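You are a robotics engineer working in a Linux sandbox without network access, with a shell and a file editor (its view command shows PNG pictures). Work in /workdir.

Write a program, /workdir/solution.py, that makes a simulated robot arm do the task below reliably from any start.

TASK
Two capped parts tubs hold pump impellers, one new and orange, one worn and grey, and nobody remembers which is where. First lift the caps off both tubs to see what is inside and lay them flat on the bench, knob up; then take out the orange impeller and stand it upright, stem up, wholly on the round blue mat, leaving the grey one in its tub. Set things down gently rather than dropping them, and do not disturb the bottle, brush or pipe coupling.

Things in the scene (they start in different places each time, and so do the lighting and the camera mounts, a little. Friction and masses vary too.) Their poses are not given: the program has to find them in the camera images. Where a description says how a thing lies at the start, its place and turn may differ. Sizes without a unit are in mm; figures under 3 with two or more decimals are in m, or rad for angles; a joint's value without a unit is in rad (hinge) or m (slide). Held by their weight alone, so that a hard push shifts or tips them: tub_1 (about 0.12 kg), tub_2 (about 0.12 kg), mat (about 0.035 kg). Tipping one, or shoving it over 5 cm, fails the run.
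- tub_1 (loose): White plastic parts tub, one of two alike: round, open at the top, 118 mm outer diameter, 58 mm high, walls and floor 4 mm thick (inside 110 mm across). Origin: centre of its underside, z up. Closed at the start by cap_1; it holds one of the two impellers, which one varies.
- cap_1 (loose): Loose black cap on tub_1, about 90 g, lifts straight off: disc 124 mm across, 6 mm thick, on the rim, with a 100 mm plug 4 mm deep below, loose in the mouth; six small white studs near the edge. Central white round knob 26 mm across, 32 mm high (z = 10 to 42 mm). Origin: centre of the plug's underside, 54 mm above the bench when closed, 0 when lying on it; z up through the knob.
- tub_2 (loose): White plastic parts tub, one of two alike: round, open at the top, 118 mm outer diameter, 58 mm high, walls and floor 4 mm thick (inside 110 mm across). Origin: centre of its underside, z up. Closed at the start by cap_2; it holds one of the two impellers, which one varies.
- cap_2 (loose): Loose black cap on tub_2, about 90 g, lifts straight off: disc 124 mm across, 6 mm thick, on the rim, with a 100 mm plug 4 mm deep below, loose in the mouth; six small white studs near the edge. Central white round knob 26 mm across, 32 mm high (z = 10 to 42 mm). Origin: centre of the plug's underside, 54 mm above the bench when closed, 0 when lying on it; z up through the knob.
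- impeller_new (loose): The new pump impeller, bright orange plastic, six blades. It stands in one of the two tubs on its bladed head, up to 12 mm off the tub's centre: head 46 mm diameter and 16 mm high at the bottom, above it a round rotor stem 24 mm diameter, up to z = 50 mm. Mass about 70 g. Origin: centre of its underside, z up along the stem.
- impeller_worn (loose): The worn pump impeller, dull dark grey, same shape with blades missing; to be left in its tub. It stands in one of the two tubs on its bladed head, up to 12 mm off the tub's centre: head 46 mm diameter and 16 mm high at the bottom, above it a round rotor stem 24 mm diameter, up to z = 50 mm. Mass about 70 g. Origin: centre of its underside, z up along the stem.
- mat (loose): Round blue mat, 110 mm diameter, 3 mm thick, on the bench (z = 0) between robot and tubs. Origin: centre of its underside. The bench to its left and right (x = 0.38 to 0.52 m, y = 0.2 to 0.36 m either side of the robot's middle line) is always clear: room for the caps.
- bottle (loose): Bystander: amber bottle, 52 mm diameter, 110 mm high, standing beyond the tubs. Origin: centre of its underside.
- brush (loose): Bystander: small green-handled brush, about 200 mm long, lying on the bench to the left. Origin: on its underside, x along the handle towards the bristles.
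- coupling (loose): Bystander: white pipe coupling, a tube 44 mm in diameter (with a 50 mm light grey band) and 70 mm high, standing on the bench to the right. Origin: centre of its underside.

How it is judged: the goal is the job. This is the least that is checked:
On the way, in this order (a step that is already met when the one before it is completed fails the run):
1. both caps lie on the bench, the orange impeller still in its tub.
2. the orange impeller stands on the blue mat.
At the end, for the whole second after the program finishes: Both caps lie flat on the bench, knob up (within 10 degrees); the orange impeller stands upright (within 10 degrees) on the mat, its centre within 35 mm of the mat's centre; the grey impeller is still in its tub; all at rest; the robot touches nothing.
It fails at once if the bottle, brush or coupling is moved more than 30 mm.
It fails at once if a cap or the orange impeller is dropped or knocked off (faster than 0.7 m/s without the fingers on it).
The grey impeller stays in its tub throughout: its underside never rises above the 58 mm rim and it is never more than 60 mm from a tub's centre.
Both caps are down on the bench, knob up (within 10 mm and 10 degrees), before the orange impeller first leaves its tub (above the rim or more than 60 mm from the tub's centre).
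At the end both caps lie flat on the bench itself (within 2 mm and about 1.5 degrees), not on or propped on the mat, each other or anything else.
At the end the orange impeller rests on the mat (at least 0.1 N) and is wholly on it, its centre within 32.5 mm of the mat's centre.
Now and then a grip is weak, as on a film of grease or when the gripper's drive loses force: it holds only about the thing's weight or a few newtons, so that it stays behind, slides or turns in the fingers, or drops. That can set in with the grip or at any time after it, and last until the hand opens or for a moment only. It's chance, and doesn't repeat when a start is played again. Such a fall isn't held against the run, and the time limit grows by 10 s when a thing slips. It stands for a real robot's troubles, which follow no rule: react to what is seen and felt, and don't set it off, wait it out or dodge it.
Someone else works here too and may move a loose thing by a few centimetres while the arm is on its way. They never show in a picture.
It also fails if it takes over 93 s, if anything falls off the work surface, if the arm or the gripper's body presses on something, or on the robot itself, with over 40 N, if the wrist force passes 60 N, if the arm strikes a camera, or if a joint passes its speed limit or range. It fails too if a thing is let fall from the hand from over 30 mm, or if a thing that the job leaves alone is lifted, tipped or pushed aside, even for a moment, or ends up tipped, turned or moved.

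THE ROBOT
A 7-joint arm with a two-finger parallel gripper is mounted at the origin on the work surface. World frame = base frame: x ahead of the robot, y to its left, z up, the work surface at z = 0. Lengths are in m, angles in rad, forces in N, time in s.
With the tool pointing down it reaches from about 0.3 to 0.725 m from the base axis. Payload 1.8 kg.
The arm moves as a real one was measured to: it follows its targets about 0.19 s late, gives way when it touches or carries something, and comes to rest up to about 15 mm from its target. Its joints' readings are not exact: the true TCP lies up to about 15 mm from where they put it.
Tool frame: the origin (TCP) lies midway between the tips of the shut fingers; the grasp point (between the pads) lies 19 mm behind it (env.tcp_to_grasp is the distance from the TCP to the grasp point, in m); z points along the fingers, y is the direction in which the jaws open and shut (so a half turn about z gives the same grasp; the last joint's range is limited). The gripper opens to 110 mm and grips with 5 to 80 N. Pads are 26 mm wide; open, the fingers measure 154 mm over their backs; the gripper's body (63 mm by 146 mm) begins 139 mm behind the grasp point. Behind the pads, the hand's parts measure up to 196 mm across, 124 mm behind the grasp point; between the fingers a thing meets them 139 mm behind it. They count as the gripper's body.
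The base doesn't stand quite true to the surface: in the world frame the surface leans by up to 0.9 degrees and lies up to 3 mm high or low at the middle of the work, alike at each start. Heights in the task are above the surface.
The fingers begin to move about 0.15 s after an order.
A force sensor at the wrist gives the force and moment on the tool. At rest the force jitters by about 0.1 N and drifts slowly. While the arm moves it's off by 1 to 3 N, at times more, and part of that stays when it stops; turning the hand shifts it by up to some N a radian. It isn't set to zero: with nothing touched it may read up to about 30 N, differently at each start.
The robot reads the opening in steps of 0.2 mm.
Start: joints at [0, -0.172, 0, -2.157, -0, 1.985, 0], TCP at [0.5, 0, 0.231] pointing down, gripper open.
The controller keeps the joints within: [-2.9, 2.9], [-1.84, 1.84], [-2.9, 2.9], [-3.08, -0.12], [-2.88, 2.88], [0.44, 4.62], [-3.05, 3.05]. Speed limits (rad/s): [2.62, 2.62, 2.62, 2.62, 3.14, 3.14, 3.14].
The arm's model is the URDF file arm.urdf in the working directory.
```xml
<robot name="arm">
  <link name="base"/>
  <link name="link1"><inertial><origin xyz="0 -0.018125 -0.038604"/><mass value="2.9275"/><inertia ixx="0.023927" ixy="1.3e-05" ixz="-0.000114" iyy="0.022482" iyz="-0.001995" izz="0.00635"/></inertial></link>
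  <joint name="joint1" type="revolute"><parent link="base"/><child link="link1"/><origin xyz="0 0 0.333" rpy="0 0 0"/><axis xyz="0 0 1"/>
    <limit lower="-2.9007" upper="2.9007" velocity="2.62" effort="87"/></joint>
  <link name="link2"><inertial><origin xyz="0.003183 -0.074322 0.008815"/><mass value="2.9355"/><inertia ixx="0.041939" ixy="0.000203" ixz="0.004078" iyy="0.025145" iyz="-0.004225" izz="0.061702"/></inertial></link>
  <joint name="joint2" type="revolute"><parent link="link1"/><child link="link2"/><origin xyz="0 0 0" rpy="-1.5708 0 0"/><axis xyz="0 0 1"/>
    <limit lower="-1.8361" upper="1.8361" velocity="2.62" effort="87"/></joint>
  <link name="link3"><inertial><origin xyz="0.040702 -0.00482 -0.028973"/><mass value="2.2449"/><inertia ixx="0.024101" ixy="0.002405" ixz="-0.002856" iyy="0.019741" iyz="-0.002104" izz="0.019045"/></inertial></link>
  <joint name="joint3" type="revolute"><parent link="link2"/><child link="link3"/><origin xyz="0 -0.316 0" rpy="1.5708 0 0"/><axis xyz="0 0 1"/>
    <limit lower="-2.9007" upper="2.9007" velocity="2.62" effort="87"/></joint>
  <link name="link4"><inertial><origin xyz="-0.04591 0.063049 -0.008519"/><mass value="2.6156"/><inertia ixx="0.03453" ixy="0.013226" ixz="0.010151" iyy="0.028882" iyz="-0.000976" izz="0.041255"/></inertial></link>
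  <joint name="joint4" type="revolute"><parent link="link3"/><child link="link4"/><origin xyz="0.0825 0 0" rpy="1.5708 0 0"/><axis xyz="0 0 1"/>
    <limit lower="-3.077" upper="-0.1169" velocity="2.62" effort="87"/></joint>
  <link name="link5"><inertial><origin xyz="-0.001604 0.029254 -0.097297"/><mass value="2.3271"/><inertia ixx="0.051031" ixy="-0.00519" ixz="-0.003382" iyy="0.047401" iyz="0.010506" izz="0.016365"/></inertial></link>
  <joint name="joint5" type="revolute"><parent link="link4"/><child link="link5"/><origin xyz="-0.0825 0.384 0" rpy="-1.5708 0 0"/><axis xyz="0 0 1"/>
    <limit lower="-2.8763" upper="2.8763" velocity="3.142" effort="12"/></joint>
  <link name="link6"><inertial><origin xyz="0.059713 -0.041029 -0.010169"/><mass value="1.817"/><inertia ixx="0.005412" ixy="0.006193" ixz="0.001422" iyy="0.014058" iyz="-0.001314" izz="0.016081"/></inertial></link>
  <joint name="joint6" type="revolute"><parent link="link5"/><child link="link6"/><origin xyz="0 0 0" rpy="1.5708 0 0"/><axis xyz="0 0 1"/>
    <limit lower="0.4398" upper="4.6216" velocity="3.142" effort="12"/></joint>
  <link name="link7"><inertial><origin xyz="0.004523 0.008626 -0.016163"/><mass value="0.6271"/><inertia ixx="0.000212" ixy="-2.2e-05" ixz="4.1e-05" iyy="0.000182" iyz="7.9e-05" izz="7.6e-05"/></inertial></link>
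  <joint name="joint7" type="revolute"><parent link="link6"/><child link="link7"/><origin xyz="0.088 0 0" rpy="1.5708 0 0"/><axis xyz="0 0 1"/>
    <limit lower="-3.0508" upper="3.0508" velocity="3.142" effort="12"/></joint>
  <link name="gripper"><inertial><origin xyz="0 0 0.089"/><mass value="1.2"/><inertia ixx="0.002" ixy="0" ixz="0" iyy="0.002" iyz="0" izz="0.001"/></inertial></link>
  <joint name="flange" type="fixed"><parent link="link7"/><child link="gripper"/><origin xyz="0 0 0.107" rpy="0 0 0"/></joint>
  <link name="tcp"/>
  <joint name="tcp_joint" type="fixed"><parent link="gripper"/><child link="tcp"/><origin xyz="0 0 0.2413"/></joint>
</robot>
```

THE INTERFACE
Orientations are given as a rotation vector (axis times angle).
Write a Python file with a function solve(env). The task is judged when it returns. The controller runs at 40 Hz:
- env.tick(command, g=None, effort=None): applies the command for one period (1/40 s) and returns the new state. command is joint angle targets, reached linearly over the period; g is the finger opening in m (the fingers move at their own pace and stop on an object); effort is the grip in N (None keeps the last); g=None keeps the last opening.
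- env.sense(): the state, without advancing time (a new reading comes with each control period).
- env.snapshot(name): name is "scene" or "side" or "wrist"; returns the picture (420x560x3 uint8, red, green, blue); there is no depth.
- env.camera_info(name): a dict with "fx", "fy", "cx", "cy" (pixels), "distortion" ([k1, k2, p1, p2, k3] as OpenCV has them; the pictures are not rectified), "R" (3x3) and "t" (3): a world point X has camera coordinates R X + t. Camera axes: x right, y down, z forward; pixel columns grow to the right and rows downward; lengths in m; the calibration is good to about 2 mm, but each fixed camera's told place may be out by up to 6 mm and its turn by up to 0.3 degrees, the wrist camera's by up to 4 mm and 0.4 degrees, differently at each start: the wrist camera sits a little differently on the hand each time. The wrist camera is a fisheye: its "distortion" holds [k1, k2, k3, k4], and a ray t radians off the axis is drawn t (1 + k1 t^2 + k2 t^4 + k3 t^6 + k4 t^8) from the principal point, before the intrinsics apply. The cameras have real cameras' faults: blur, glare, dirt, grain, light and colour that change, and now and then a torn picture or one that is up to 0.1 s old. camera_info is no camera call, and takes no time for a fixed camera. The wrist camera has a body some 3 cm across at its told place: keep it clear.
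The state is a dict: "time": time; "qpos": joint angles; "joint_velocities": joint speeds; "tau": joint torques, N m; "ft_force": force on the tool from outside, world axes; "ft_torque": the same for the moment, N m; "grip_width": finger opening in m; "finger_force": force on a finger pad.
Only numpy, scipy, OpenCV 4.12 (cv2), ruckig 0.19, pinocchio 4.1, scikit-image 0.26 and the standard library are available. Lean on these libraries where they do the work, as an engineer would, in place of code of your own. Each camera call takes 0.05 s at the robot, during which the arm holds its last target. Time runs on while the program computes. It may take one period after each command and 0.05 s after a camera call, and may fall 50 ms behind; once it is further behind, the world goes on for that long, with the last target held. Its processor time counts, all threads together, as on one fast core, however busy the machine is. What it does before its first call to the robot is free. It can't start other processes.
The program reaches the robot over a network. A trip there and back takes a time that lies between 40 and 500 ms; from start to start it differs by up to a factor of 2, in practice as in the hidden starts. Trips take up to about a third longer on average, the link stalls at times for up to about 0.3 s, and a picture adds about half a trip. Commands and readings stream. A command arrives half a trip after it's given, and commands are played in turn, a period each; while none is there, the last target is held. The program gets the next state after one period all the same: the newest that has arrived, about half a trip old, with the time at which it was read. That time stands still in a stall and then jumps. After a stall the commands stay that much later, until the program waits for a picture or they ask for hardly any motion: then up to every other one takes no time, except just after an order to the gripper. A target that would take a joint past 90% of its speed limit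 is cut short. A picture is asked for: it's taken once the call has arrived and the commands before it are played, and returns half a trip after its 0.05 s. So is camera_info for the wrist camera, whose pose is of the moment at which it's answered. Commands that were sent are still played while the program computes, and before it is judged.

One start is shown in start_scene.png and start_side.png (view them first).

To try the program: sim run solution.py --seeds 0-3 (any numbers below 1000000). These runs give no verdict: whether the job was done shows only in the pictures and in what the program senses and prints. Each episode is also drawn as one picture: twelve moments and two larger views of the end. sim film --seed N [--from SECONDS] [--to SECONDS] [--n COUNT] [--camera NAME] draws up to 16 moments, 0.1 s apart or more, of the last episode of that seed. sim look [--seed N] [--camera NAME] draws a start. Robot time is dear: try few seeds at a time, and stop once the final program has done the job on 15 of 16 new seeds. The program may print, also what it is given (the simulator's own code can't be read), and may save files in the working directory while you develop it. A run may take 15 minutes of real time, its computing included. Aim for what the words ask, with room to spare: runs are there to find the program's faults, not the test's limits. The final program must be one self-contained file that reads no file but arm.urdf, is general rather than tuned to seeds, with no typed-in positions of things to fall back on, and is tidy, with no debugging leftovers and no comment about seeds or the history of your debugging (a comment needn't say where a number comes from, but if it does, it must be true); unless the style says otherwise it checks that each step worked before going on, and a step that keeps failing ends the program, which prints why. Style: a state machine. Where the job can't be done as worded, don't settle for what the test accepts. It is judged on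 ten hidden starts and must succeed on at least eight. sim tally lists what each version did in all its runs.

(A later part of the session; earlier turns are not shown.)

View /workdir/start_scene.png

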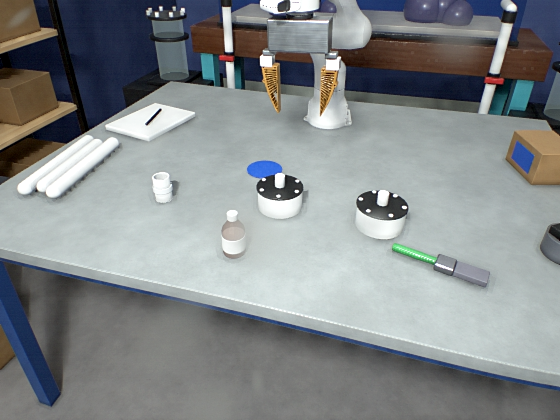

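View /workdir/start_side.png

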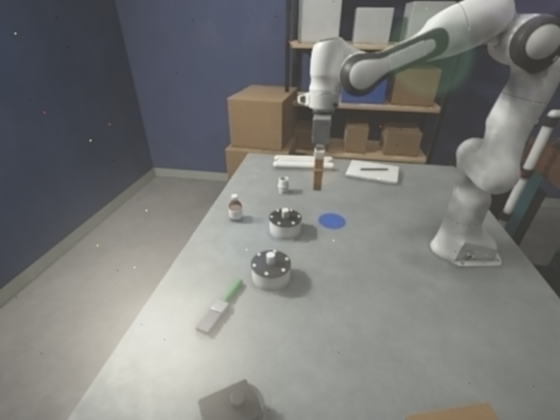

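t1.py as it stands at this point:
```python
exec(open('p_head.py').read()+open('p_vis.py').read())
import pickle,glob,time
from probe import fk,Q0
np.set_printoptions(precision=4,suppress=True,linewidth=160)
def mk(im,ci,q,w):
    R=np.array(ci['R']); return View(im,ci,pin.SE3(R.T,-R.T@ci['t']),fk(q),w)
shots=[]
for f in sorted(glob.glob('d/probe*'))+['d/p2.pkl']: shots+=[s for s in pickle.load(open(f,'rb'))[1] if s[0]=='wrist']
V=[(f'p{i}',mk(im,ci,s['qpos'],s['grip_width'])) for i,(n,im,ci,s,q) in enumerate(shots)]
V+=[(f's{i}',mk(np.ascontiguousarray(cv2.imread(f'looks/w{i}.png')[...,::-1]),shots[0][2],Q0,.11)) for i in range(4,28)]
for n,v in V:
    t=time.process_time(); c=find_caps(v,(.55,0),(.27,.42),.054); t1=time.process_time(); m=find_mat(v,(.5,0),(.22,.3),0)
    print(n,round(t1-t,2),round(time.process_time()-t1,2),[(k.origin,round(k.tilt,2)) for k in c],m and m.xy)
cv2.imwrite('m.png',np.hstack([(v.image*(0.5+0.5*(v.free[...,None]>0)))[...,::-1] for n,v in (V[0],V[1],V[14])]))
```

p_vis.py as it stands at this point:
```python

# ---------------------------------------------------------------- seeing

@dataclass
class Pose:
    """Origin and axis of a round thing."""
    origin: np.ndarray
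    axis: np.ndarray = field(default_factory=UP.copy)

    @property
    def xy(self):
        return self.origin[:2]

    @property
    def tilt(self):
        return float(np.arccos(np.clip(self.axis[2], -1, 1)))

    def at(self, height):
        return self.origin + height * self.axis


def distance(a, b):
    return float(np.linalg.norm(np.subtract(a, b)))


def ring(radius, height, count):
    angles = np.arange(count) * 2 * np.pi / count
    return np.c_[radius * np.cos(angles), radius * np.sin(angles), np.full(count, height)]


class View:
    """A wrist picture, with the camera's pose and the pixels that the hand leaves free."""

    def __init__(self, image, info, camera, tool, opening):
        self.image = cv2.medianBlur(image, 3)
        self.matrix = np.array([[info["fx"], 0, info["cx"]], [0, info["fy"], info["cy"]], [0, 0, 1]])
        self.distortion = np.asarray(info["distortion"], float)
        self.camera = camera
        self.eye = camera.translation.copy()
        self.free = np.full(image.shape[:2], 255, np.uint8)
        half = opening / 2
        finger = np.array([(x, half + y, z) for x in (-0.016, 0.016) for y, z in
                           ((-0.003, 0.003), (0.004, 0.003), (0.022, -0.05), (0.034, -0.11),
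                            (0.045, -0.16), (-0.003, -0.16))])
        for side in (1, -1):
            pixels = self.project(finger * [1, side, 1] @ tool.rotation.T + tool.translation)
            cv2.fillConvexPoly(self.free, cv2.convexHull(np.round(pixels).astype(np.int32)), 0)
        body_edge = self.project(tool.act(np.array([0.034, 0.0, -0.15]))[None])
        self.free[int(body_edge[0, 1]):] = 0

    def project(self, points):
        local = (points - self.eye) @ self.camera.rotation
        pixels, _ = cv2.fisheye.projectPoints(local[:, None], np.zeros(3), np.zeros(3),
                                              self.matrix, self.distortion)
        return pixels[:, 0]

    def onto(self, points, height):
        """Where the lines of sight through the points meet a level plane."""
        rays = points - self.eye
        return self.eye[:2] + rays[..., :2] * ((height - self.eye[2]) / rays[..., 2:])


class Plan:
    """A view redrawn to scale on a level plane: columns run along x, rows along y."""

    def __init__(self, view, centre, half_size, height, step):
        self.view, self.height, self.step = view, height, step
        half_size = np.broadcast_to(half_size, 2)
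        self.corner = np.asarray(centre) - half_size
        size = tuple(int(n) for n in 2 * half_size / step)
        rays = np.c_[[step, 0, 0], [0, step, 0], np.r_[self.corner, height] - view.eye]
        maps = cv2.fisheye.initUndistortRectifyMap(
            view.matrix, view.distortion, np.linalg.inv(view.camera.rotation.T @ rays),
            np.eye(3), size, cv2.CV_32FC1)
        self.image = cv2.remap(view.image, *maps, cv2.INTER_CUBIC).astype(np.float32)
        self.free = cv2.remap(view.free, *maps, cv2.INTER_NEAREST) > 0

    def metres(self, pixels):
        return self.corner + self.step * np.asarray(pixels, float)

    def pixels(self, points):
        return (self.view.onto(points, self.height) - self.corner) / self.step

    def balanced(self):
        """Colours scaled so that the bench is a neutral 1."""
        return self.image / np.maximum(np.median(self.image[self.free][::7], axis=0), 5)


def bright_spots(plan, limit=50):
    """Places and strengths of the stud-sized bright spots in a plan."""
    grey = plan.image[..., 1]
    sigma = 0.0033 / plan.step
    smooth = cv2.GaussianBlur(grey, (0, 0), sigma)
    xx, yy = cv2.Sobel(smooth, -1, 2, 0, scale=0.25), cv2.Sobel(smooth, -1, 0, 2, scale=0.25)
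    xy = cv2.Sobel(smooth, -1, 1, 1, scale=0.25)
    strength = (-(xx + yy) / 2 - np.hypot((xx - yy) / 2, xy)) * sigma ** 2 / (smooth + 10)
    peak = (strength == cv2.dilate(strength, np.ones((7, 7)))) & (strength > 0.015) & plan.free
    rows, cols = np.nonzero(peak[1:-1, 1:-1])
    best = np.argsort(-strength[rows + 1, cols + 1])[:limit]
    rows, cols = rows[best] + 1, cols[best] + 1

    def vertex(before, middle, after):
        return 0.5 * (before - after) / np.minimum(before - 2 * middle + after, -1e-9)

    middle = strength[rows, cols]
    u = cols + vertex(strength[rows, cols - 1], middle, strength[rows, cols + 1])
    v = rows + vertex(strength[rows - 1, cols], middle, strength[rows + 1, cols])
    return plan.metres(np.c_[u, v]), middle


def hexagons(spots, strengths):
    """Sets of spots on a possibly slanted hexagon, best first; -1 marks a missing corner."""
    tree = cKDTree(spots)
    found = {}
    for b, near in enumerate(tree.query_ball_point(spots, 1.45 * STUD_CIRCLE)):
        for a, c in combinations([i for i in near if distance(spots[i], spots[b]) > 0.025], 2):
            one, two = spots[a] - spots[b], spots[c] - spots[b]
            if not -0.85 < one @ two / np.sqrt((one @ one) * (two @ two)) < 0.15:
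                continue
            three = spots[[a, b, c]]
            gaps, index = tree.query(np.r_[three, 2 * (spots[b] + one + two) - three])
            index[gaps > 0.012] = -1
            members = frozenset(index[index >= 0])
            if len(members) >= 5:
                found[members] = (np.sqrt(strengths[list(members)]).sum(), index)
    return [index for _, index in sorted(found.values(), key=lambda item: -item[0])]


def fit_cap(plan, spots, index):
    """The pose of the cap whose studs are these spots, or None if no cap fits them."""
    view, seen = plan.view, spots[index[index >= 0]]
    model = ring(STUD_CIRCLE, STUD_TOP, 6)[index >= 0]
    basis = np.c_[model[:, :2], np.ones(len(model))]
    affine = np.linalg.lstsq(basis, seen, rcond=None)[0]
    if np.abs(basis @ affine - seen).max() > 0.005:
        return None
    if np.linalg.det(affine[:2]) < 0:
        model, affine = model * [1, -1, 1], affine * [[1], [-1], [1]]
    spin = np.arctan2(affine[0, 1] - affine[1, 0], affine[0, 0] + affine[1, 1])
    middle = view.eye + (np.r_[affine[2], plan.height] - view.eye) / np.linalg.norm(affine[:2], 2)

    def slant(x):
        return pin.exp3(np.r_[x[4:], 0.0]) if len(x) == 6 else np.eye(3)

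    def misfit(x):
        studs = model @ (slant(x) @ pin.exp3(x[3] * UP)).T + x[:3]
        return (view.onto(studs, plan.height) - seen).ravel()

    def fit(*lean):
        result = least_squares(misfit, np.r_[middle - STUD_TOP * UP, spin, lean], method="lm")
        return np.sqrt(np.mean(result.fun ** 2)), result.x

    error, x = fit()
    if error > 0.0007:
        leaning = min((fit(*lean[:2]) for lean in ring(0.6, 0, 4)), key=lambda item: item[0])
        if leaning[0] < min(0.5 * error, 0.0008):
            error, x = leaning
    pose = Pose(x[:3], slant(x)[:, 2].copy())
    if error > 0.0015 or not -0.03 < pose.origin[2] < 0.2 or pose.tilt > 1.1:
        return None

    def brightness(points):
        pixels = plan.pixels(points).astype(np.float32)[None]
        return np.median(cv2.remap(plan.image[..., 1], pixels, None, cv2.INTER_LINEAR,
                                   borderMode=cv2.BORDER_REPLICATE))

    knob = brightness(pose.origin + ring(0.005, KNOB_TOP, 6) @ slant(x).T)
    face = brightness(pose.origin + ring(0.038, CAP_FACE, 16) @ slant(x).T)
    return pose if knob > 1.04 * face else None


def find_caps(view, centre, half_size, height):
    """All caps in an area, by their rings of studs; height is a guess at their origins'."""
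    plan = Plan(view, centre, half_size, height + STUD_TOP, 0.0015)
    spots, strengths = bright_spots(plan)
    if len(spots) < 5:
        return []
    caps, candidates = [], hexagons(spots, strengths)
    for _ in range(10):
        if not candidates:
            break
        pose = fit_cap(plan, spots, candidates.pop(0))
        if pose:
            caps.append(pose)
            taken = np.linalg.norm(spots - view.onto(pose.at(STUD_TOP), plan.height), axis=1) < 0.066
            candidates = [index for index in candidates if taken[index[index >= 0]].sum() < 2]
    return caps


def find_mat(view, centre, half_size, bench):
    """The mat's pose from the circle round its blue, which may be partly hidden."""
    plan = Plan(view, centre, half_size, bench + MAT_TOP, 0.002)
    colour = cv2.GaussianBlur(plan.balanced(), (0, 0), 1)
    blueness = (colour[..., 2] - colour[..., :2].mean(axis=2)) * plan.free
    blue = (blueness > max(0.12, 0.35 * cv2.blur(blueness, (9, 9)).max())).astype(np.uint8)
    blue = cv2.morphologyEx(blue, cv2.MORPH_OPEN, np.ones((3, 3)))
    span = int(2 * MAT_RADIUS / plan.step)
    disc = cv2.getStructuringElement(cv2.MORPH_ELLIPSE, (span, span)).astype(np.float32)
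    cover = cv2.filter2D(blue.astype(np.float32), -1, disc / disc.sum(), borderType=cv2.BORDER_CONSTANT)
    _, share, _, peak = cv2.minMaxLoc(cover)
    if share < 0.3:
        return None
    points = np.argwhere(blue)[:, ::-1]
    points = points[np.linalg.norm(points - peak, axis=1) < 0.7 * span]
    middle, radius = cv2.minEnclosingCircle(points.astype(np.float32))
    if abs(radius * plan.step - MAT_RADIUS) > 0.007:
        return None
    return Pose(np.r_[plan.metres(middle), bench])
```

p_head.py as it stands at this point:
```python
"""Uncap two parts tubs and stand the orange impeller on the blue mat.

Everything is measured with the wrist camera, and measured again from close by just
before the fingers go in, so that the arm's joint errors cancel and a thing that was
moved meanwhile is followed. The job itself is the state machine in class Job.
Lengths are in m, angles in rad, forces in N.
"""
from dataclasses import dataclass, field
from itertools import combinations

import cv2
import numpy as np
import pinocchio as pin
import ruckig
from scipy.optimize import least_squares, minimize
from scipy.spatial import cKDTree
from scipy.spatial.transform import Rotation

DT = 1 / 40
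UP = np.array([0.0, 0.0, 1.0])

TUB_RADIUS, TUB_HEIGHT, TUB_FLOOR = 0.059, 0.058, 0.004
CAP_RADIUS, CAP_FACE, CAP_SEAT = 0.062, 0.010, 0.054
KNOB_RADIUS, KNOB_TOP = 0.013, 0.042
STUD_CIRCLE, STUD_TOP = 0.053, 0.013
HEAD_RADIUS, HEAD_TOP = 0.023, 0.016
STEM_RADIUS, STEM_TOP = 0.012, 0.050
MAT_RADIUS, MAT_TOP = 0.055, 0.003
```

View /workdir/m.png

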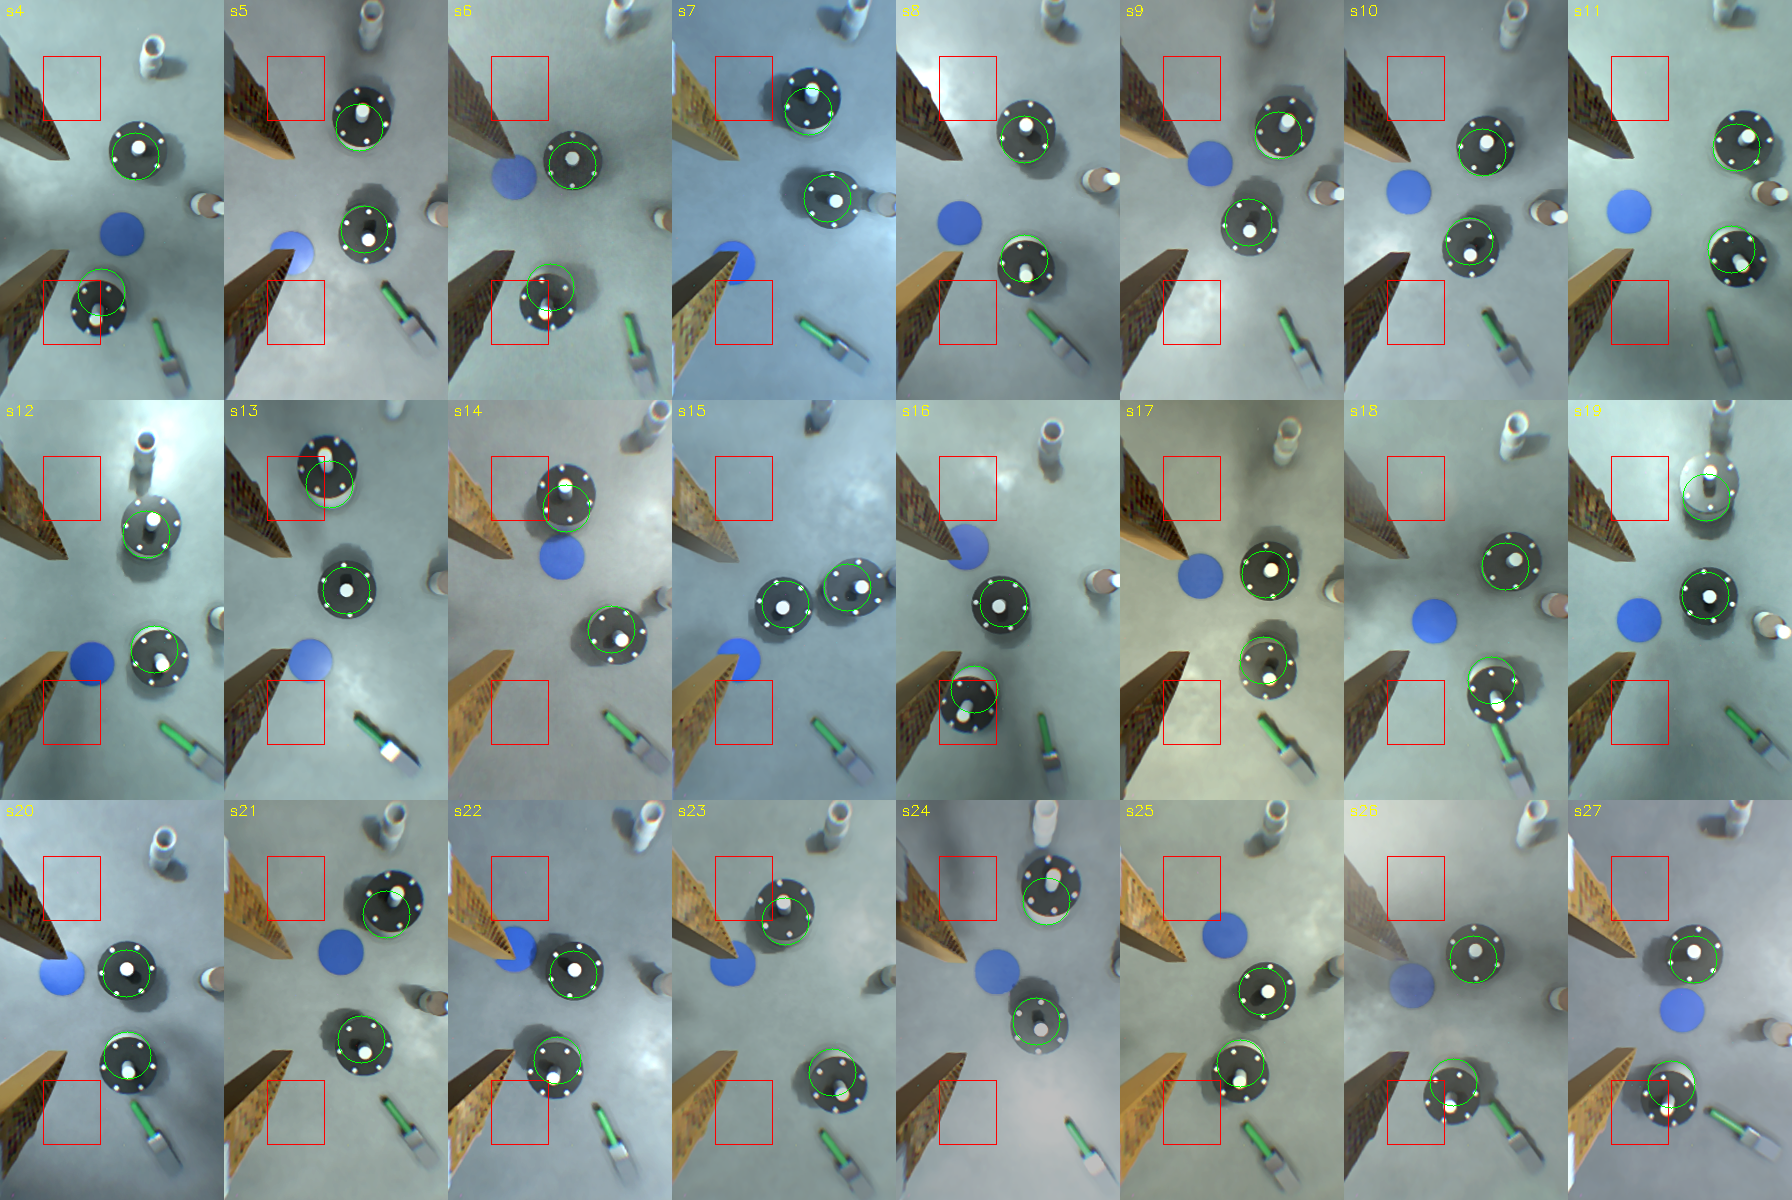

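```bash
cd /workdir; python3 - <<'E'
s=open('p_vis.py').read()
a=s.index("def hexagons"); b=s.index("def fit_cap")
s=s[:a]+'''def hexagons(plan, spots, strengths):
    """Sets of spots on a possibly slanted hexagon, best first; -1 marks a missing corner."""
    tree = cKDTree(spots)
    corner_turn = pin.exp3(2 * np.pi / 3 * UP)[:2, :2]
    found = {}
    for b, near in enumerate(tree.query_ball_point(spots, 1.45 * STUD_CIRCLE)):
        sides = [spots[i] - spots[b] for i in near if distance(spots[i], spots[b]) > 0.025]
        for one, two in [*combinations(sides, 2), *((side, corner_turn @ side) for side in sides)]:
            if not -0.85 < one @ two / np.sqrt((one @ one) * (two @ two)) < 0.15:
                continue
            corners = spots[b] + np.array([one, 0 * one, two, one + 2 * two, 2 * (one + two), 2 * one + two])
            gaps, index = tree.query(corners)
            index[gaps > 0.012] = -1
            members = frozenset(index[index >= 0])
            if len(members) >= 5 or len(members) == 4 and plan.hidden(corners[index < 0]).any():
                found[members] = (np.sqrt(strengths[list(members)]).sum(), index)
    return [index for _, index in sorted(found.values(), key=lambda item: -item[0])]


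'''+s[b:]
s=s.replace("hexagons(spots, strengths)\n    for","hexagons(plan, spots, strengths)\n    for").replace("len(spots) < 5","len(spots) < 4")
s=s.replace("if error > 0.0007:","if error > 0.0007 and len(seen) > 4:")
s=s.replace("if error > 0.0015 or not","if error > 0.0003 * len(seen) - 0.0003 or not")
s=s.replace('''    def balanced(self):''','''    def hidden(self, places):
        pixels = np.clip((places - self.corner) / self.step, 0, np.array(self.free.shape[::-1]) - 1)
        return ~self.free[pixels[:, 1].astype(int), pixels[:, 0].astype(int)]

    def balanced(self):''')
s+='''

def orange_patch(plan):
    """The largest patch of impeller orange in a plan, or None."""
    red, green, blue = np.moveaxis(cv2.GaussianBlur(plan.balanced(), (0, 0), 0.001 / plan.step), 2, 0)
    orange = (red - blue > 0.5 * red) & (red > 1.25 * green) & (red > 0.25) & plan.free
    orange = cv2.morphologyEx(orange.astype(np.uint8), cv2.MORPH_CLOSE, np.ones((3, 3)))
    count, labels, stats, _ = cv2.connectedComponentsWithStats(orange)
    if count < 2:
        return None
    largest = 1 + np.argmax(stats[1:, cv2.CC_STAT_AREA])
    return labels == largest if stats[largest, cv2.CC_STAT_AREA] * plan.step ** 2 > 2.5e-4 else None


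def impeller_outline(plan, pose):
    """The pixels of a plan that an impeller in this pose would cover."""
    turn = Rotation.align_vectors(pose.axis, UP)[0].as_matrix()
    outline = np.zeros(plan.free.shape, np.uint8)
    for radius, low, high in ((HEAD_RADIUS, 0, HEAD_TOP), (STEM_RADIUS, HEAD_TOP, STEM_TOP)):
        points = pose.origin + np.r_[ring(radius, low, 20), ring(radius, high, 20)] @ turn.T
        hull = cv2.convexHull(np.round(16 * plan.pixels(points)).astype(np.int32))
        cv2.fillConvexPoly(outline, hull, 1, shift=4)
    return (outline > 0) & plan.free


def find_impeller(view, centre, half_size, floor):
    """The pose of the orange impeller, standing at the height floor."""
    plan = Plan(view, centre, half_size, floor + HEAD_TOP, 0.002)
    patch = orange_patch(plan)
    if patch is None:
        return None
    plan = Plan(view, plan.metres(np.argwhere(patch).mean(axis=0)[::-1]), 0.06, plan.height, 0.001)
    patch = orange_patch(plan)
    if patch is None:
        return None
    middle = np.argwhere(patch).mean(axis=0)[::-1]
    pose = Pose(np.r_[plan.metres(middle), floor])
    for _ in range(4):
        outline = impeller_outline(plan, pose)
        if not outline.any():
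            return None
        pose.origin[:2] += plan.step * (middle - np.argwhere(outline).mean(axis=0)[::-1])
    return pose
'''
open('p_vis.py','w').write(s)
E
cat > p_arm.py <<'E'


# ---------------------------------------------------------------- moving

DOWN = np.diag([1.0, -1.0, -1.0])
FULLY_OPEN = 0.11
GRIP_FORCE = 30.0


class Halt(Exception):
    """The job cannot go on; the message says why."""


class Arm:
    """Cartesian moves. A tool pose is six numbers: the TCP, and a rotation vector from DOWN."""

    # The arm behaves as springs and dampers at the joints and at the flange, with dry friction
    # in the joints. Feeding these forward takes out most of its lag and of its resting error.
    JOINT_SPRING, FLANGE_SPRING = np.diag([40.0, 30, 50, 25, 35, 25, 10]), np.diag([400.0] * 3 + [15] * 3)
    JOINT_DAMPER, FLANGE_DAMPER = np.diag([4.0, 6, 5, 5, 3, 2, 1]), np.diag([37.0] * 3 + [2] * 3)
    FRICTION, FRICTION_PER_LOAD = np.array([0.7, 0.55, 0.65, 0.5, 0.89, 0.6, 0.4]), 0.015
    DRAG, DRAG_PER_LOAD = np.array([0.2, 0, 0.3, 0, 0.12, 0, -0.04]), 0.026

    def __init__(self, env):
        self.env = env
        self.model = pin.buildModelFromUrdf("arm.urdf")
        self.data = self.model.createData()
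        self.tcp, self.flange = self.model.getFrameId("tcp"), self.model.getFrameId("gripper")
        self.low, self.high = self.model.lowerPositionLimit + 0.05, self.model.upperPositionLimit - 0.05
        self.state = env.sense()
        self.home = np.array(self.state["qpos"])
        self.joints, self.rates = self.home.copy(), np.zeros(7)
        self.opening = FULLY_OPEN
        self.forces = deque([self.state["ft_force"]], maxlen=4)
        self.force_zero = self.state["ft_force"]
        self.planner, self.course = ruckig.Ruckig(6, DT), ruckig.InputParameter(6)
        self.course.synchronization = ruckig.Synchronization.Phase
        self.course.current_position = list(self.measured())
        self.lens = env.camera_info("wrist")
        camera = pin.SE3(np.array(self.lens["R"], float), np.array(self.lens["t"], float)).inverse()
        self.mount = self.tool(self.home).inverse() * camera

    def tool(self, joints):
        pin.framesForwardKinematics(self.model, self.data, np.asarray(joints, float))
        return self.data.oMf[self.tcp].copy()

    def jacobian(self, joints, frame):
        return pin.computeFrameJacobian(self.model, self.data, joints, frame, pin.LOCAL_WORLD_ALIGNED)

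    def measured(self):
        tool = self.tool(self.state["qpos"])
        return np.r_[tool.translation, pin.log3(tool.rotation @ DOWN)]

    def commanded(self):
        return np.array(self.course.current_position)

    def push(self):
        """The force on the tool since the last zero_force."""
        return np.mean(self.forces, axis=0) - self.force_zero

    def zero_force(self):
        self.force_zero = np.mean(self.forces, axis=0)

    def solve_joints(self, pose, joints, pull):
        """Damped inverse kinematics; pull draws the elbow towards its home posture."""
        rotation = pin.exp3(pose[3:]) @ DOWN
        for _ in range(4):
            tool = self.tool(joints)
            error = np.r_[pose[:3] - tool.translation, pin.log3(rotation @ tool.rotation.T)]
            jacobian = self.jacobian(joints, self.tcp)
            inverse = jacobian.T @ np.linalg.inv(jacobian @ jacobian.T + 1e-4 * np.eye(6))
            drift = pull * (self.home - joints)
            joints = np.clip(joints + drift + inverse @ (error - jacobian @ drift), self.low, self.high)
            pull = 0
        return joints, np.linalg.norm(error[:3])

    def tick(self):
        """One control period towards the commanded pose."""
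        speed = np.linalg.norm(self.course.current_velocity)
        joints, miss = self.solve_joints(self.commanded(), self.joints, min(speed, 0.3) * 0.1)
        if miss > 0.02:
            raise Halt("the arm cannot reach where it has to go")
        rates = np.clip((joints - self.joints) / DT, -1.8, 1.8)
        joints = self.joints + rates * DT
        jacobian = self.jacobian(joints, self.flange)
        spring = self.JOINT_SPRING + jacobian.T @ self.FLANGE_SPRING @ jacobian
        damper = self.JOINT_DAMPER + jacobian.T @ self.FLANGE_DAMPER @ jacobian
        load = pin.computeGeneralizedGravity(self.model, self.data, joints).copy()
        inertia = pin.rnea(self.model, self.data, joints, rates, (rates - self.rates) / DT) - load
        heading = np.clip((joints - self.state["qpos"] + 0.5 * rates) / 0.002, -1, 1)
        friction = 0.8 * heading * (self.FRICTION + self.FRICTION_PER_LOAD * np.abs(load))
        torque = damper @ rates + inertia + friction + self.DRAG + self.DRAG_PER_LOAD * load
        target = np.clip(joints + np.linalg.solve(spring, torque), self.low - 0.04, self.high + 0.04)
        self.joints, self.rates = joints, rates
        self.state = self.env.tick(target, self.opening, GRIP_FORCE)
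        self.forces.append(self.state["ft_force"])

    def move(self, *poses, speed=0.35, until=None):
        """Pass through the poses, rounding the corners. False if until() cut the move short."""
        course, step = self.course, ruckig.OutputParameter(6)
        course.control_interface = ruckig.ControlInterface.Position
        course.max_velocity = [speed] * 3 + [1.2] * 3
        course.max_acceleration = [0.8] * 3 + [3.0] * 3
        course.max_jerk = [5.0] * 3 + [20.0] * 3
        finished = True
        for number, pose in enumerate(poses, 1):
            course.target_position = list(pose)
            while finished:
                working = self.planner.update(course, step) == ruckig.Result.Working
                step.pass_to_input(course)
                self.tick()
                finished = not (until and until())
                if not working or number < len(poses) and distance(self.commanded()[:3], pose[:3]) < 0.012:
                    break
        if not finished:
            course.control_interface = ruckig.ControlInterface.Velocity
            while self.planner.update(course, step) == ruckig.Result.Working:
                step.pass_to_input(course)
                self.tick()
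            step.pass_to_input(course)
        return finished

    def wait(self, done, timeout, calm=3):
        """Hold until done() has been true for calm fresh readings in a row."""
        deadline, count = self.state["time"] + timeout, 0
        while count < calm and self.state["time"] < deadline:
            before = self.state["time"]
            self.tick()
            count = count + (self.state["time"] > before) if done() else 0
        return count >= calm

    def settle(self):
        def at_rest():
            return (np.abs(self.state["joint_velocities"]).max() < 0.015
                    and distance(self.measured()[:3], self.commanded()[:3]) < 0.005)
        self.wait(at_rest, 1.2)

    def open_to(self, opening):
        self.opening = opening
        return self.wait(lambda: abs(self.state["grip_width"] - opening) < 0.004, 1.5, calm=1)

    def grip(self):
        """Shut the fingers and wait for them to stop."""
        start = self.state["grip_width"]
        widths = deque(maxlen=5)
        self.opening = 0.0

        def stopped():
            widths.append(self.state["grip_width"])
            return widths[-1] < start - 0.004 and np.ptp(widths) < 0.0005
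        self.wait(stopped, 2.0)

    def look(self):
        self.settle()
        image = self.env.snapshot("wrist")
        self.state = self.env.sense()
        tool = self.tool(self.state["qpos"])
        return View(image, self.lens, tool * self.mount, tool, self.state["grip_width"])
E
cat > p_job.py <<'E'


# ---------------------------------------------------------------- the job

TRAVEL_HEIGHT = 0.135          # of the fingertips: above everything on the bench
OVERVIEW_HEIGHT = 0.23
WORK_CENTRE, WORK_HALF_SIZE = (0.53, 0.0), (0.27, 0.45)
CAP_ROOM = np.array([0.43, 0.29])
SIDESTEPS = ((0, 0), (-0.06, 0.07), (-0.06, -0.07), (-0.12, 0))
MAX_TRIES = 5


@dataclass
class Thing:
    """A thing to be picked up by its round knob or stem, and what is known about it."""
    name: str
    radius: float
    handle_radius: float
    handle_top: float
    grip_height: float         # of the fingertips above its origin
    opening: float             # of the fingers as they go round the handle
    carry_height: float        # of its origin above the bench
    pose: Pose = None
    tub: Pose = None
    side: int = 0
    handled: bool = False
    placed: bool = False
    tries: int = 0


def new_cap(name, pose, side):
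    tub = Pose(pose.origin - CAP_SEAT * UP)
    return Thing(name, CAP_RADIUS, KNOB_RADIUS, KNOB_TOP, CAP_FACE + 0.008, 0.08, 0.10, pose, tub, side)


def new_impeller():
    return Thing("orange impeller", HEAD_RADIUS, STEM_RADIUS, STEM_TOP, HEAD_TOP + 0.008, 0.046, 0.083)


def tool_pose(point, turn=(0, 0, 0)):
    return np.r_[point, turn]


def shifted(pose, offset):
    return pose + np.r_[offset, 0, 0, 0]


def at_height(pose, height):
    return shifted(pose, (height - pose[2]) * UP)


def grid(xs, ys):
    return np.stack(np.meshgrid(xs, ys), axis=-1).reshape(-1, 2)


def crowding(places, radius, obstacles, margin):
    """How far discs at these places come within margin of the obstacles (xy, radius, weight)."""
    return sum(weight * np.maximum(radius + size + margin - np.linalg.norm(places - xy, axis=-1), 0)
               for xy, size, weight in obstacles)


def way_round(start, goal, radius, obstacles):
    """A point to pass on the way, so that a thing that falls lands on bare bench."""
    middle = (start + goal) / 2
    offsets = np.linspace(-0.16, 0.16, 17)
    vias = middle + grid(offsets, offsets)
    vias = vias[(np.linalg.norm(vias, axis=1) > 0.36) & (vias[:, 0] <= max(start[0], goal[0]))]
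    share = np.linspace(0, 1, 12)[:, None, None]
    route = np.r_[start + share * (vias - start), vias + share * (goal - vias)]
    detour = np.linalg.norm(vias - start, axis=1) + np.linalg.norm(vias - goal, axis=1) - distance(start, goal)
    best = np.argmin(detour + crowding(route, radius, obstacles, 0.015).max(axis=0))
    return vias[best] if detour[best] > 0.004 else None


class Job:
    """The state machine: each state is a method that returns the next state, or None at the end.

    survey > choose > approach > close_in > grasp > lift > carry > set_down > release > verify > choose ...
    A thing that is missed, lost or badly placed is sought (search) and taken again.
    """

    def __init__(self, env):
        self.arm = Arm(env)
        self.caps = []
        self.impeller = new_impeller()
        self.mat = None
        self.thing = None          # what is being worked on
        self.in_hand = None        # its origin and axis relative to the TCP, as gripped
        self.goal = None           # where its origin is to go
        self.blocked = []          # places where a cap met something on the way down

    def run(self):
        state = self.survey
        try:
            while state:
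                state = state()
            self.say("done: both caps lie on the bench and the orange impeller stands on the mat")
        except Halt as reason:
            self.say(f"stopped: {reason}")

    def say(self, text):
        print(f"{self.arm.state['time']:5.1f} s  {text}")

    # ---- states

    def survey(self):
        """Find the two caps and the mat."""
        start, poses = self.arm.commanded(), []
        for step in SIDESTEPS:
            self.arm.move(shifted(start, (*step, 0)))
            view = self.arm.look()
            self.mat = find_mat(view, WORK_CENTRE, WORK_HALF_SIZE, 0.0) or self.mat
            for pose in find_caps(view, WORK_CENTRE, WORK_HALF_SIZE, CAP_SEAT):
                xy = view.onto(pose.origin, CAP_SEAT)
                if pose.tilt < 0.3 and all(distance(xy, other.xy) > CAP_RADIUS for other in poses):
                    poses.append(Pose(np.r_[xy, CAP_SEAT]))
            if len(poses) >= 2 and self.mat:
                right, left = sorted(poses[:2], key=lambda pose: pose.xy[1])
                self.caps = [new_cap("left cap", left, 1), new_cap("right cap", right, -1)]
                return self.choose
        raise Halt(f"found {len(poses)} of the 2 caps and {'the' if self.mat else 'no'} mat")

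    def choose(self):
        """Take the caps, the nearer first, and then the impeller."""
        waiting = [cap for cap in self.caps if not cap.placed]
        if waiting:
            self.thing = min(waiting, key=lambda cap: cap.pose.xy[0])
            return self.approach
        self.thing = self.impeller
        return None if self.impeller.placed else self.inspect

    def inspect(self):
        """Look into the open tubs for the orange impeller."""
        tubs = sorted((cap.tub for cap in self.caps), key=lambda tub: distance(tub.xy, self.arm.commanded()[:2]))
        for step in SIDESTEPS:
            for tub in tubs:
                self.travel(tool_pose(np.r_[tub.xy + step, TRAVEL_HEIGHT]))
                view = self.arm.look()
                pose = find_impeller(view, tub.xy, TUB_RADIUS + 0.04, tub.origin[2] + TUB_FLOOR)
                if pose:
                    self.impeller.pose, self.impeller.tub = pose, tub
                    self.say(f"the orange impeller is in the tub at {tub.xy.round(3)}")
                    return self.approach
        raise Halt("no orange impeller was seen in either tub")

    def search(self):
        """Find the thing again, from wherever the hand is."""
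        last = self.thing.pose.xy
        for height in (TRAVEL_HEIGHT, OVERVIEW_HEIGHT):
            for step in SIDESTEPS:
                place = last + step
                self.travel(tool_pose(np.r_[place * min(1, 0.68 / np.linalg.norm(place)), height]))
                if self.sight(self.arm.look(), 0.16 if height == TRAVEL_HEIGHT else 0.3):
                    return self.approach
        raise Halt(f"the {self.thing.name} cannot be found")

    def approach(self):
        """Hover over the thing and measure it from there."""
        for _ in range(3):
            hover = self.hover_pose()
            self.travel(hover)
            if not self.sight(self.arm.look(), 0.12):
                return self.retry("is not seen from above", self.search)
            if distance(self.hover_pose()[:3], hover[:3]) < 0.025:
                return self.close_in
        return self.retry("does not stay in one place", self.search)

    def close_in(self):
        """Bring the fingers round the handle, looking just above it and again once there."""
        arm, thing = self.arm, self.thing
        clear = thing.handle_top - thing.grip_height + 0.016
        arm.opening = max(thing.opening, 0.07)
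        arm.move(at_height(self.grasp_pose(clear), arm.commanded()[2]), self.grasp_pose(clear))
        aimed = thing.pose
        self.sight(arm.look(), 0.1)
        if distance(aimed.origin, thing.pose.origin) > 0.015:
            return self.retry("has moved", self.approach)
        arm.move(self.grasp_pose(clear))
        arm.open_to(thing.opening)
        arm.zero_force()
        if not arm.move(self.grasp_pose(), speed=0.06, until=lambda: np.linalg.norm(arm.push()) > 7):
            return self.retry("was not reached: the fingers met something", self.approach)
        aimed = thing.pose
        self.sight(arm.look(), 0.1)
        if distance(aimed.xy, thing.pose.xy) > 0.009:
            return self.retry("is not between the fingers", self.approach)
        return self.grasp

    def grasp(self):
        arm, thing = self.arm, self.thing
        arm.grip()
        if not self.holding():
            arm.open_to(thing.opening)
            return self.retry(f"was not gripped (opening {arm.state['grip_width']:.3f})", self.approach)
        hand = arm.measured()
        turn = pin.exp3(hand[3:])
        self.in_hand = Pose(turn.T @ (thing.pose.origin - hand[:3]) * [1, 0, 1], turn.T @ thing.pose.axis)
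        thing.handled = True
        return self.lift

    def lift(self):
        arm, thing = self.arm, self.thing
        rise = self.bench(thing.pose.xy) + thing.carry_height - thing.pose.origin[2]
        arm.move(shifted(arm.commanded(), max(rise, 0.035) * UP), speed=0.15, until=self.dropped)
        arm.settle()
        return self.carry if self.holding() else self.lost

    def carry(self):
        """Carry the thing to just above its place."""
        arm, thing = self.arm, self.thing
        self.goal = self.mat.at(MAT_TOP) if thing is self.impeller else self.room_for_cap()
        start = arm.commanded()
        above = at_height(self.placing_pose(), start[2])
        via = way_round(start[:2], above[:2], thing.radius, self.obstacles())
        route = [above] if via is None else [np.r_[via, (start[2:] + above[2:]) / 2], above]
        if not arm.move(*route, speed=0.25, until=self.dropped):
            return self.lost
        return self.aim if thing is self.impeller else self.set_down

    def aim(self):
        """Check, with the impeller over it, that the mat is where it was."""
        arm = self.arm
        above = arm.commanded()
        for step in SIDESTEPS:
            arm.move(shifted(above, 0.6 * np.r_[step, 0]), speed=0.25, until=self.dropped)
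            view = arm.look()
            if not self.holding():
                return self.lost
            if self.sight_mat(view):
                self.goal = self.mat.at(MAT_TOP)
                arm.move(at_height(self.placing_pose(), above[2]), speed=0.25)
                return self.set_down
        raise Halt("the mat cannot be found")

    def set_down(self):
        """Lower the thing until the wrist feels the surface."""
        arm, thing = self.arm, self.thing
        above, final = arm.commanded(), self.placing_pose()
        arm.zero_force()
        free = arm.move(shifted(final, 0.022 * UP), speed=0.12, until=lambda: self.dropped() or arm.push()[2] > 7)
        if free:
            arm.settle()
            free = arm.push()[2] < 5
        if free:
            arm.zero_force()
            free = arm.move(shifted(final, -0.03 * UP), speed=0.03, until=lambda: self.dropped() or arm.push()[2] > 3)
        if not self.holding():
            return self.lost
        height = arm.measured()[2] - final[2]
        if free or height > 0.033:
            self.blocked.append(self.goal[:2])
            arm.move(above, speed=0.15)
            self.count_try("met no surface where one was expected")
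            return self.carry
        arm.move(at_height(final, arm.measured()[2] - 0.002), speed=0.08)
        return self.release

    def release(self):
        arm, thing = self.arm, self.thing
        arm.settle()
        if not arm.open_to(0.06):
            raise Halt("the fingers do not open")
        thing.pose = Pose(self.goal.copy())
        return self.verify

    def verify(self):
        """Look at the thing from above: it must be upright and where it belongs."""
        thing = self.thing
        for step in SIDESTEPS:
            self.travel(tool_pose(np.r_[self.goal[:2] + step, TRAVEL_HEIGHT]))
            view = self.arm.look()
            if self.sight(view, 0.12) and (self.sight_mat(view) or thing is not self.impeller):
                break
        else:
            return self.retry("is not seen after being set down", self.search)
        off_mat = distance(thing.pose.xy, self.mat.xy)
        if thing is self.impeller:
            thing.placed = off_mat < 0.022
        else:
            thing.placed = off_mat > MAT_RADIUS + CAP_RADIUS + 0.003 and thing.pose.origin[2] < 0.025
        thing.placed = thing.placed and thing.pose.tilt < 0.1
        if not thing.placed:
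            return self.retry("is not well placed", self.approach)
        self.say(f"the {thing.name} is in place, {1000 * off_mat:.0f} mm from the mat's centre")
        return self.choose

    def lost(self):
        self.thing.pose = Pose(np.r_[self.arm.measured()[:2], self.thing.pose.origin[2]])
        return self.retry("slipped from the fingers", self.search)

    # ---- helpers

    def count_try(self, trouble):
        self.thing.tries += 1
        self.say(f"the {self.thing.name} {trouble}")
        if self.thing.tries >= MAX_TRIES:
            raise Halt(f"{MAX_TRIES} tries at the {self.thing.name} failed; at the last it {trouble}")

    def retry(self, trouble, state):
        self.count_try(trouble)
        return state

    def holding(self):
        return abs(self.arm.state["grip_width"] - 2 * self.thing.handle_radius) < 0.009

    def dropped(self):
        return not self.holding()

    def travel(self, pose):
        """Go somewhere with an empty hand: straight up first, and only then open it fully."""
        arm = self.arm
        here = arm.commanded()
        route = [at_height(here, TRAVEL_HEIGHT)] if here[2] < TRAVEL_HEIGHT - 0.01 else []

        def open_when_clear():
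            if arm.commanded()[2] > TRAVEL_HEIGHT - 0.02:
                arm.opening = FULLY_OPEN
        arm.move(*route, pose, until=open_when_clear)
        arm.open_to(FULLY_OPEN)

    def bench(self, xy):
        """The bench's height as the arm reckons it, taken from the nearest tub."""
        return min((cap.tub for cap in self.caps), key=lambda tub: distance(tub.xy, xy)).origin[2]

    def sight(self, view, half_size):
        """Update the thing's pose from a view; False if it is not seen."""
        thing = self.thing
        if thing is self.impeller:
            pose = find_impeller(view, thing.pose.xy, half_size, self.bench(thing.pose.xy) + TUB_FLOOR)
        else:
            other = next(cap for cap in self.caps if cap is not thing)
            poses = [pose for pose in find_caps(view, thing.pose.xy, half_size, thing.pose.origin[2])
                     if distance(pose.origin, other.pose.origin) > min(0.05, distance(pose.origin, thing.pose.origin))]
            pose = min(poses, key=lambda pose: distance(pose.xy, thing.pose.xy), default=None)
            if pose and not thing.handled:
                thing.tub = Pose(pose.origin - CAP_SEAT * UP)
        thing.pose = pose or thing.pose
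        return pose is not None

    def sight_mat(self, view):
        pose = find_mat(view, self.mat.xy, 0.14, self.bench(self.mat.xy))
        self.mat = pose or self.mat
        return pose is not None

    def grasp_pose(self, standoff=0.0):
        """The tool's pose for gripping the thing, drawn back along the fingers by standoff."""
        thing = self.thing
        pose, yaw = thing.pose, 0.0
        lean = pose.tilt if pose.tilt > 0.1 else 0.0
        if lean:
            away = pose.axis[:2]
        elif thing is self.impeller and distance(pose.xy, thing.tub.xy) < TUB_RADIUS:
            away = pose.xy - thing.tub.xy
        else:
            away = np.zeros(2)
        if lean or abs(away[1]) > 0.006:
            yaw = (np.arctan2(away[1], away[0]) + np.pi / 2) % np.pi - np.pi / 2
        turn = pin.exp3(yaw * UP)
        turn = turn @ pin.exp3(np.array([0, min(lean, 0.7) * np.sign(away @ turn[:2, 0]), 0]))
        return tool_pose(pose.at(thing.grip_height) + standoff * turn[:, 2], pin.log3(turn))

    def hover_pose(self):
        return at_height(self.grasp_pose(0.04), TRAVEL_HEIGHT)

    def placing_pose(self):
        """The tool's pose that stands the held thing upright at the goal."""
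        turn = Rotation.align_vectors(UP, self.in_hand.axis)[0]
        return tool_pose(self.goal - turn.apply(self.in_hand.origin), turn.as_rotvec())

    def obstacles(self):
        """What the held thing should not be carried over: (xy, radius, weight)."""
        here = self.arm.commanded()[:2]
        found = [(cap.tub.xy, CAP_RADIUS, 6) for cap in self.caps if distance(cap.tub.xy, here) > TUB_RADIUS]
        found += [(cap.pose.xy, CAP_RADIUS, 3) for cap in self.caps if cap.placed]
        return found + [(self.mat.xy, MAT_RADIUS, 0 if self.thing is self.impeller else 1)]

    def room_for_cap(self):
        """The place nearest the room set aside for this cap that is well clear of the rest."""
        places = grid(np.linspace(0.33, 0.46, 14), np.linspace(0.24, 0.39, 16)) * [1, self.thing.side]
        taken = [cap.tub.xy for cap in self.caps] + [self.mat.xy] + self.blocked
        cost = crowding(places, CAP_RADIUS, [(xy, CAP_RADIUS, 4) for xy in taken], 0.04)
        best = places[np.argmin(cost + np.linalg.norm(places - CAP_ROOM * [1, self.thing.side], axis=1))]
        return np.r_[best, self.bench(best)]


def solve(env):
    Job(env).run()
E
sed -i 's/^from dataclasses/from collections import deque\nfrom dataclasses/' p_head.py
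cat > dbg_tail.py <<'E'


import pickle as _pk, time as _tm
def solve(env):
    L=dict(ticks=[],views=[],states=[])
    job=Job(env); arm=job.arm
    t0=arm.tick
    def tick():
        t0(); L['ticks'].append((arm.commanded(),arm.measured(),arm.state,arm.opening))
    arm.tick=tick
    l0=arm.look
    def look():
        v=l0(); L['views'].append(dict(t=arm.state['time'],state=L['states'][-1][1],im=v.image,lens=arm.lens,cam=v.camera.homogeneous,tool=arm.tool(arm.state['qpos']).homogeneous,w=arm.state['grip_width'],thing=job.thing and job.thing.name,prior=job.thing and job.thing.pose and job.thing.pose.origin.copy(),bench=job.caps and job.bench(arm.measured()[:2]))); return v
    arm.look=look
    s0=job.sight
    def sight(v,h):
        r=s0(v,h); p=job.thing.pose
        L['views'][-1]['res']=(p.origin.copy(),p.axis.copy()) if r else None
        if VERBOSE or not r: print(f"      {arm.state['time']:.1f} sight {L['states'][-1][1]} {r} {p.origin.round(4)} tilt {p.tilt:.2f} tcp {arm.measured()[:3].round(4)} err {((arm.measured()-arm.commanded())*1000).round(1)}")
        return r
    job.sight=sight
    def wrap(n):
        f=getattr(job,n)
        def g():
            L['states'].append((arm.state['time'],n,len(L['ticks'])))
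            if n in('lift','release') and VERBOSE: print(f"      {arm.state['time']:.1f} {n} w {arm.state['grip_width']:.4f} ff {arm.state['finger_force']:.1f} push {arm.push().round(1)} tcp {arm.measured()[:3].round(4)} goal {job.goal}")
            HOOK(job,n)
            return f()
        setattr(job,n,g)
    for n in 'survey choose inspect search approach close_in grasp lift carry aim set_down release verify lost'.split(): wrap(n)
    try: job.run()
    finally:
        name=f'd/run_{_tm.time_ns()}.pkl'; print(name); _pk.dump(L,open(name,'wb'))
VERBOSE=True
def HOOK(job,n): pass
E
cat > build.sh <<'E'
cat p_head.py p_vis.py p_arm.py p_job.py > solution.py; cat solution.py dbg_tail.py > dbg.py
E
sh build.sh; python3 t1.py | sed 's/array//g' | head -24;  sim run dbg.py --seeds 0
```

```text
p0 0.1 0.01 [(([ 0.6904, -0.1818,  0.0585]), 0.0), (([0.5586, 0.2475, 0.0363]), 0.0)] [ 0.4792 -0.1504]
p1 0.06 0.01 [(([ 0.6902, -0.1811,  0.0599]), 0.0), (([0.5588, 0.2452, 0.0398]), 0.0)] [ 0.4793 -0.1502]
p2 0.06 0.01 [(([ 0.6923, -0.1782,  0.0647]), 0.0), (([0.56  , 0.2415, 0.0494]), 0.0)] [ 0.4805 -0.1515]
p3 0.05 0.01 [(([ 0.6866, -0.178 ,  0.0567]), 0.0), (([0.5512, 0.2567, 0.0344]), 0.0)] [ 0.4753 -0.1463]
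p4 0.05 0.01 [(([ 0.6862, -0.1692,  0.0491]), 0.0)] [ 0.472  -0.1421]
p5 0.04 0.01 [(([ 0.6839, -0.1684,  0.0569]), 0.04)] [ 0.473 -0.139]
p6 0.07 0.01 [(([ 0.6825, -0.0753,  0.0568]), 0.0), (([0.6844, 0.1747, 0.0436]), 0.0)] [ 0.5193 -0.0231]
p7 0.08 0.01 [(([ 0.6827, -0.0753,  0.0563]), 0.0), (([0.6844, 0.1747, 0.0435]), 0.0)] [ 0.5191 -0.0229]
p8 0.04 0.01 [(([0.6847, 0.1745, 0.0514]), 0.0), (([ 0.6844, -0.0726,  0.0619]), 0.0)] [ 0.5205 -0.022 ]
p9 0.11 0.01 [(([ 0.6786, -0.071 ,  0.0532]), 0.0), (([0.6789, 0.1821, 0.0404]), 0.0)] [ 0.5162 -0.0211]
p10 0.11 0.01 [] [ 0.5108 -0.0205]
p11 0.09 0.01 [] [ 0.5111 -0.015 ]
p12 0.05 0.01 [(([ 0.6763, -0.0741,  0.0544]), 0.0), (([0.6752, 0.1797, 0.0399]), 0.0)] [ 0.522  -0.0248]
p13 0.06 0.01 [(([0.6752, 0.1796, 0.0399]), 0.0), (([ 0.6763, -0.0741,  0.0543]), 0.0)] None
p14 0.05 0.01 [(([0.6752, 0.1799, 0.0419]), 0.0), (([ 0.6767, -0.0732,  0.0558]), 0.0)] None
p15 0.06 0.01 [(([ 0.6766, -0.0731,  0.0555]), 0.0), (([0.675 , 0.1804, 0.0414]), 0.0)] [ 0.533 -0.022]
p16 0.05 0.01 [(([0.6823, 0.1723, 0.0518]), 0.0), (([ 0.6811, -0.0786,  0.0582]), 0.04)] None
p17 0.07 0.01 [(([ 0.6811, -0.0788,  0.058 ]), 0.04), (([0.6824, 0.1724, 0.0516]), 0.0)] [ 0.537 -0.039]
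s4 0.04 0.01 [(([ 0.6088, -0.1088,  0.0528]), 0.0), (([0.5208, 0.2454, 0.0311]), 0.0)] [0.574  0.0837]
s5 0.03 0.01 [(([ 0.608 , -0.1789,  0.0591]), 0.0), (([0.6211, 0.0757, 0.0454]), 0.0)] [0.4396 0.1301]
s6 0.05 0.01 [(([ 0.5804, -0.0864,  0.0573]), 0.0), (([0.5244, 0.2272, 0.0387]), 0.0)] [ 0.4353 -0.0581]
s7 0.05 0.01 [(([ 0.6108, -0.2162,  0.0632]), 0.0), (([ 0.6587, -0.0026,  0.0528]), 0.0)] [0.4228 0.1553]
s8 0.05 0.01 [(([0.5921, 0.1506, 0.0417]), 0.0), (([ 0.5916, -0.1499,  0.061 ]), 0.0)] [0.4284 0.0565]
s9 0.07 0.01 [(([ 0.6647, -0.1576,  0.0621]), 0.0), (([0.591 , 0.0572, 0.0496]), 0.0)] [ 0.4947 -0.0912]
seed 0: ran (39.78 s, 0.06 s of it while the program computed)
  peaks (forces smoothed over 0.04 s; joint_speed as a share of its limit): {'wrist_N': 11.03, 'joint_speed': 0.43}
  printed:
          2.3 sight approach True [0.5616 0.2409 0.0486] tilt 0.00 tcp [0.5576 0.2354 0.1357] err [-1.9 -0.8  0.7  1.7  1.7  1.3]
          3.5 sight close_in True [0.5611 0.2413 0.0489] tilt 0.00 tcp [0.56   0.2403 0.1068] err [-1.6 -0.6  0.1  2.   3.4  1.5]
          5.1 sight close_in True [0.5601 0.2428 0.0499] tilt 0.00 tcp [0.5597 0.2406 0.0682] err [-1.3 -0.7  1.3  1.3  3.6  0.6]
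          5.8 lift w 0.0233 ff 29.9 push [-0.3 -0.1  1.8] tcp [0.5605 0.2402 0.0684] goal None
          10.8 release w 0.0233 ff 30.0 push [-0.9 -0.2  4.8] tcp [0.4109 0.3094 0.0131] goal [ 0.41        0.31       -0.00407083]
          13.0 sight verify True [ 0.4143  0.3046 -0.0069] tilt 0.00 tcp [0.4102 0.3092 0.1353] err [ 0.2 -0.8  0.3 -2.1 -2.  -1.9]
     13.0 s  the left cap is in place, 463 mm from the mat's centre
          15.6 sight approach True [ 0.6807 -0.1786  0.0548] tilt 0.00 tcp [ 0.6904 -0.1835  0.1358] err [-1.3  0.2  0.8 -2.5 -0.9 -1.4]
          16.8 sight close_in True [ 0.681  -0.1778  0.0553] tilt 0.00 tcp [ 0.6808 -0.1788  0.1132] err [ 0.1 -0.2  0.4  0.3  0.7 -0. ]
          18.4 sight close_in True [ 0.6814 -0.1766  0.0562] tilt 0.00 tcp [ 0.6799 -0.1775  0.0747] err [-1.1  0.2  1.5 -1.1  1.6  1.7]
          19.1 lift w 0.0235 ff 29.8 push [-0.1 -0.   0.4] tcp [ 0.6807 -0.1779  0.0754] goal [ 0.41        0.31       -0.00407083]
          25.3 release w 0.0235 ff 29.9 push [-1.8  0.9 10.3] tcp [ 0.423  -0.3009  0.0214] goal [ 0.42       -0.3         0.00221986]
          27.8 sight verify True [ 0.421  -0.3066  0.0031] tilt 0.00 tcp [ 0.4207 -0.2986  0.1353] err [ 0.7  1.4  0.3  2.5 -3.3  2.2]
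     27.8 s  the right cap is in place, 170 mm from the mat's centre
     37.1 s  the orange impeller is in the tub at [0.56  0.243]
          38.4 sight approach False [ 5.651e-01  2.385e-01 -1.000e-04] tilt 0.00 tcp [0.5644 0.2371 0.1356] err [-0.7 -1.4  0.6 -0.2 -1.8 -2. ]
     38.4 s  the orange impeller is not seen from above
     38.4 s  stopped: the arm cannot reach where it has to go
    d/run_1799214244093190913.pkl
seed 0 drawn, picture: /workdir/pics/film_4_0.png
1 run
[ WARN:0@4.959] global loadsave.cpp:1063 imwrite_ Unsupported depth image for selected encoder is fallbacked to CV_8U.
```

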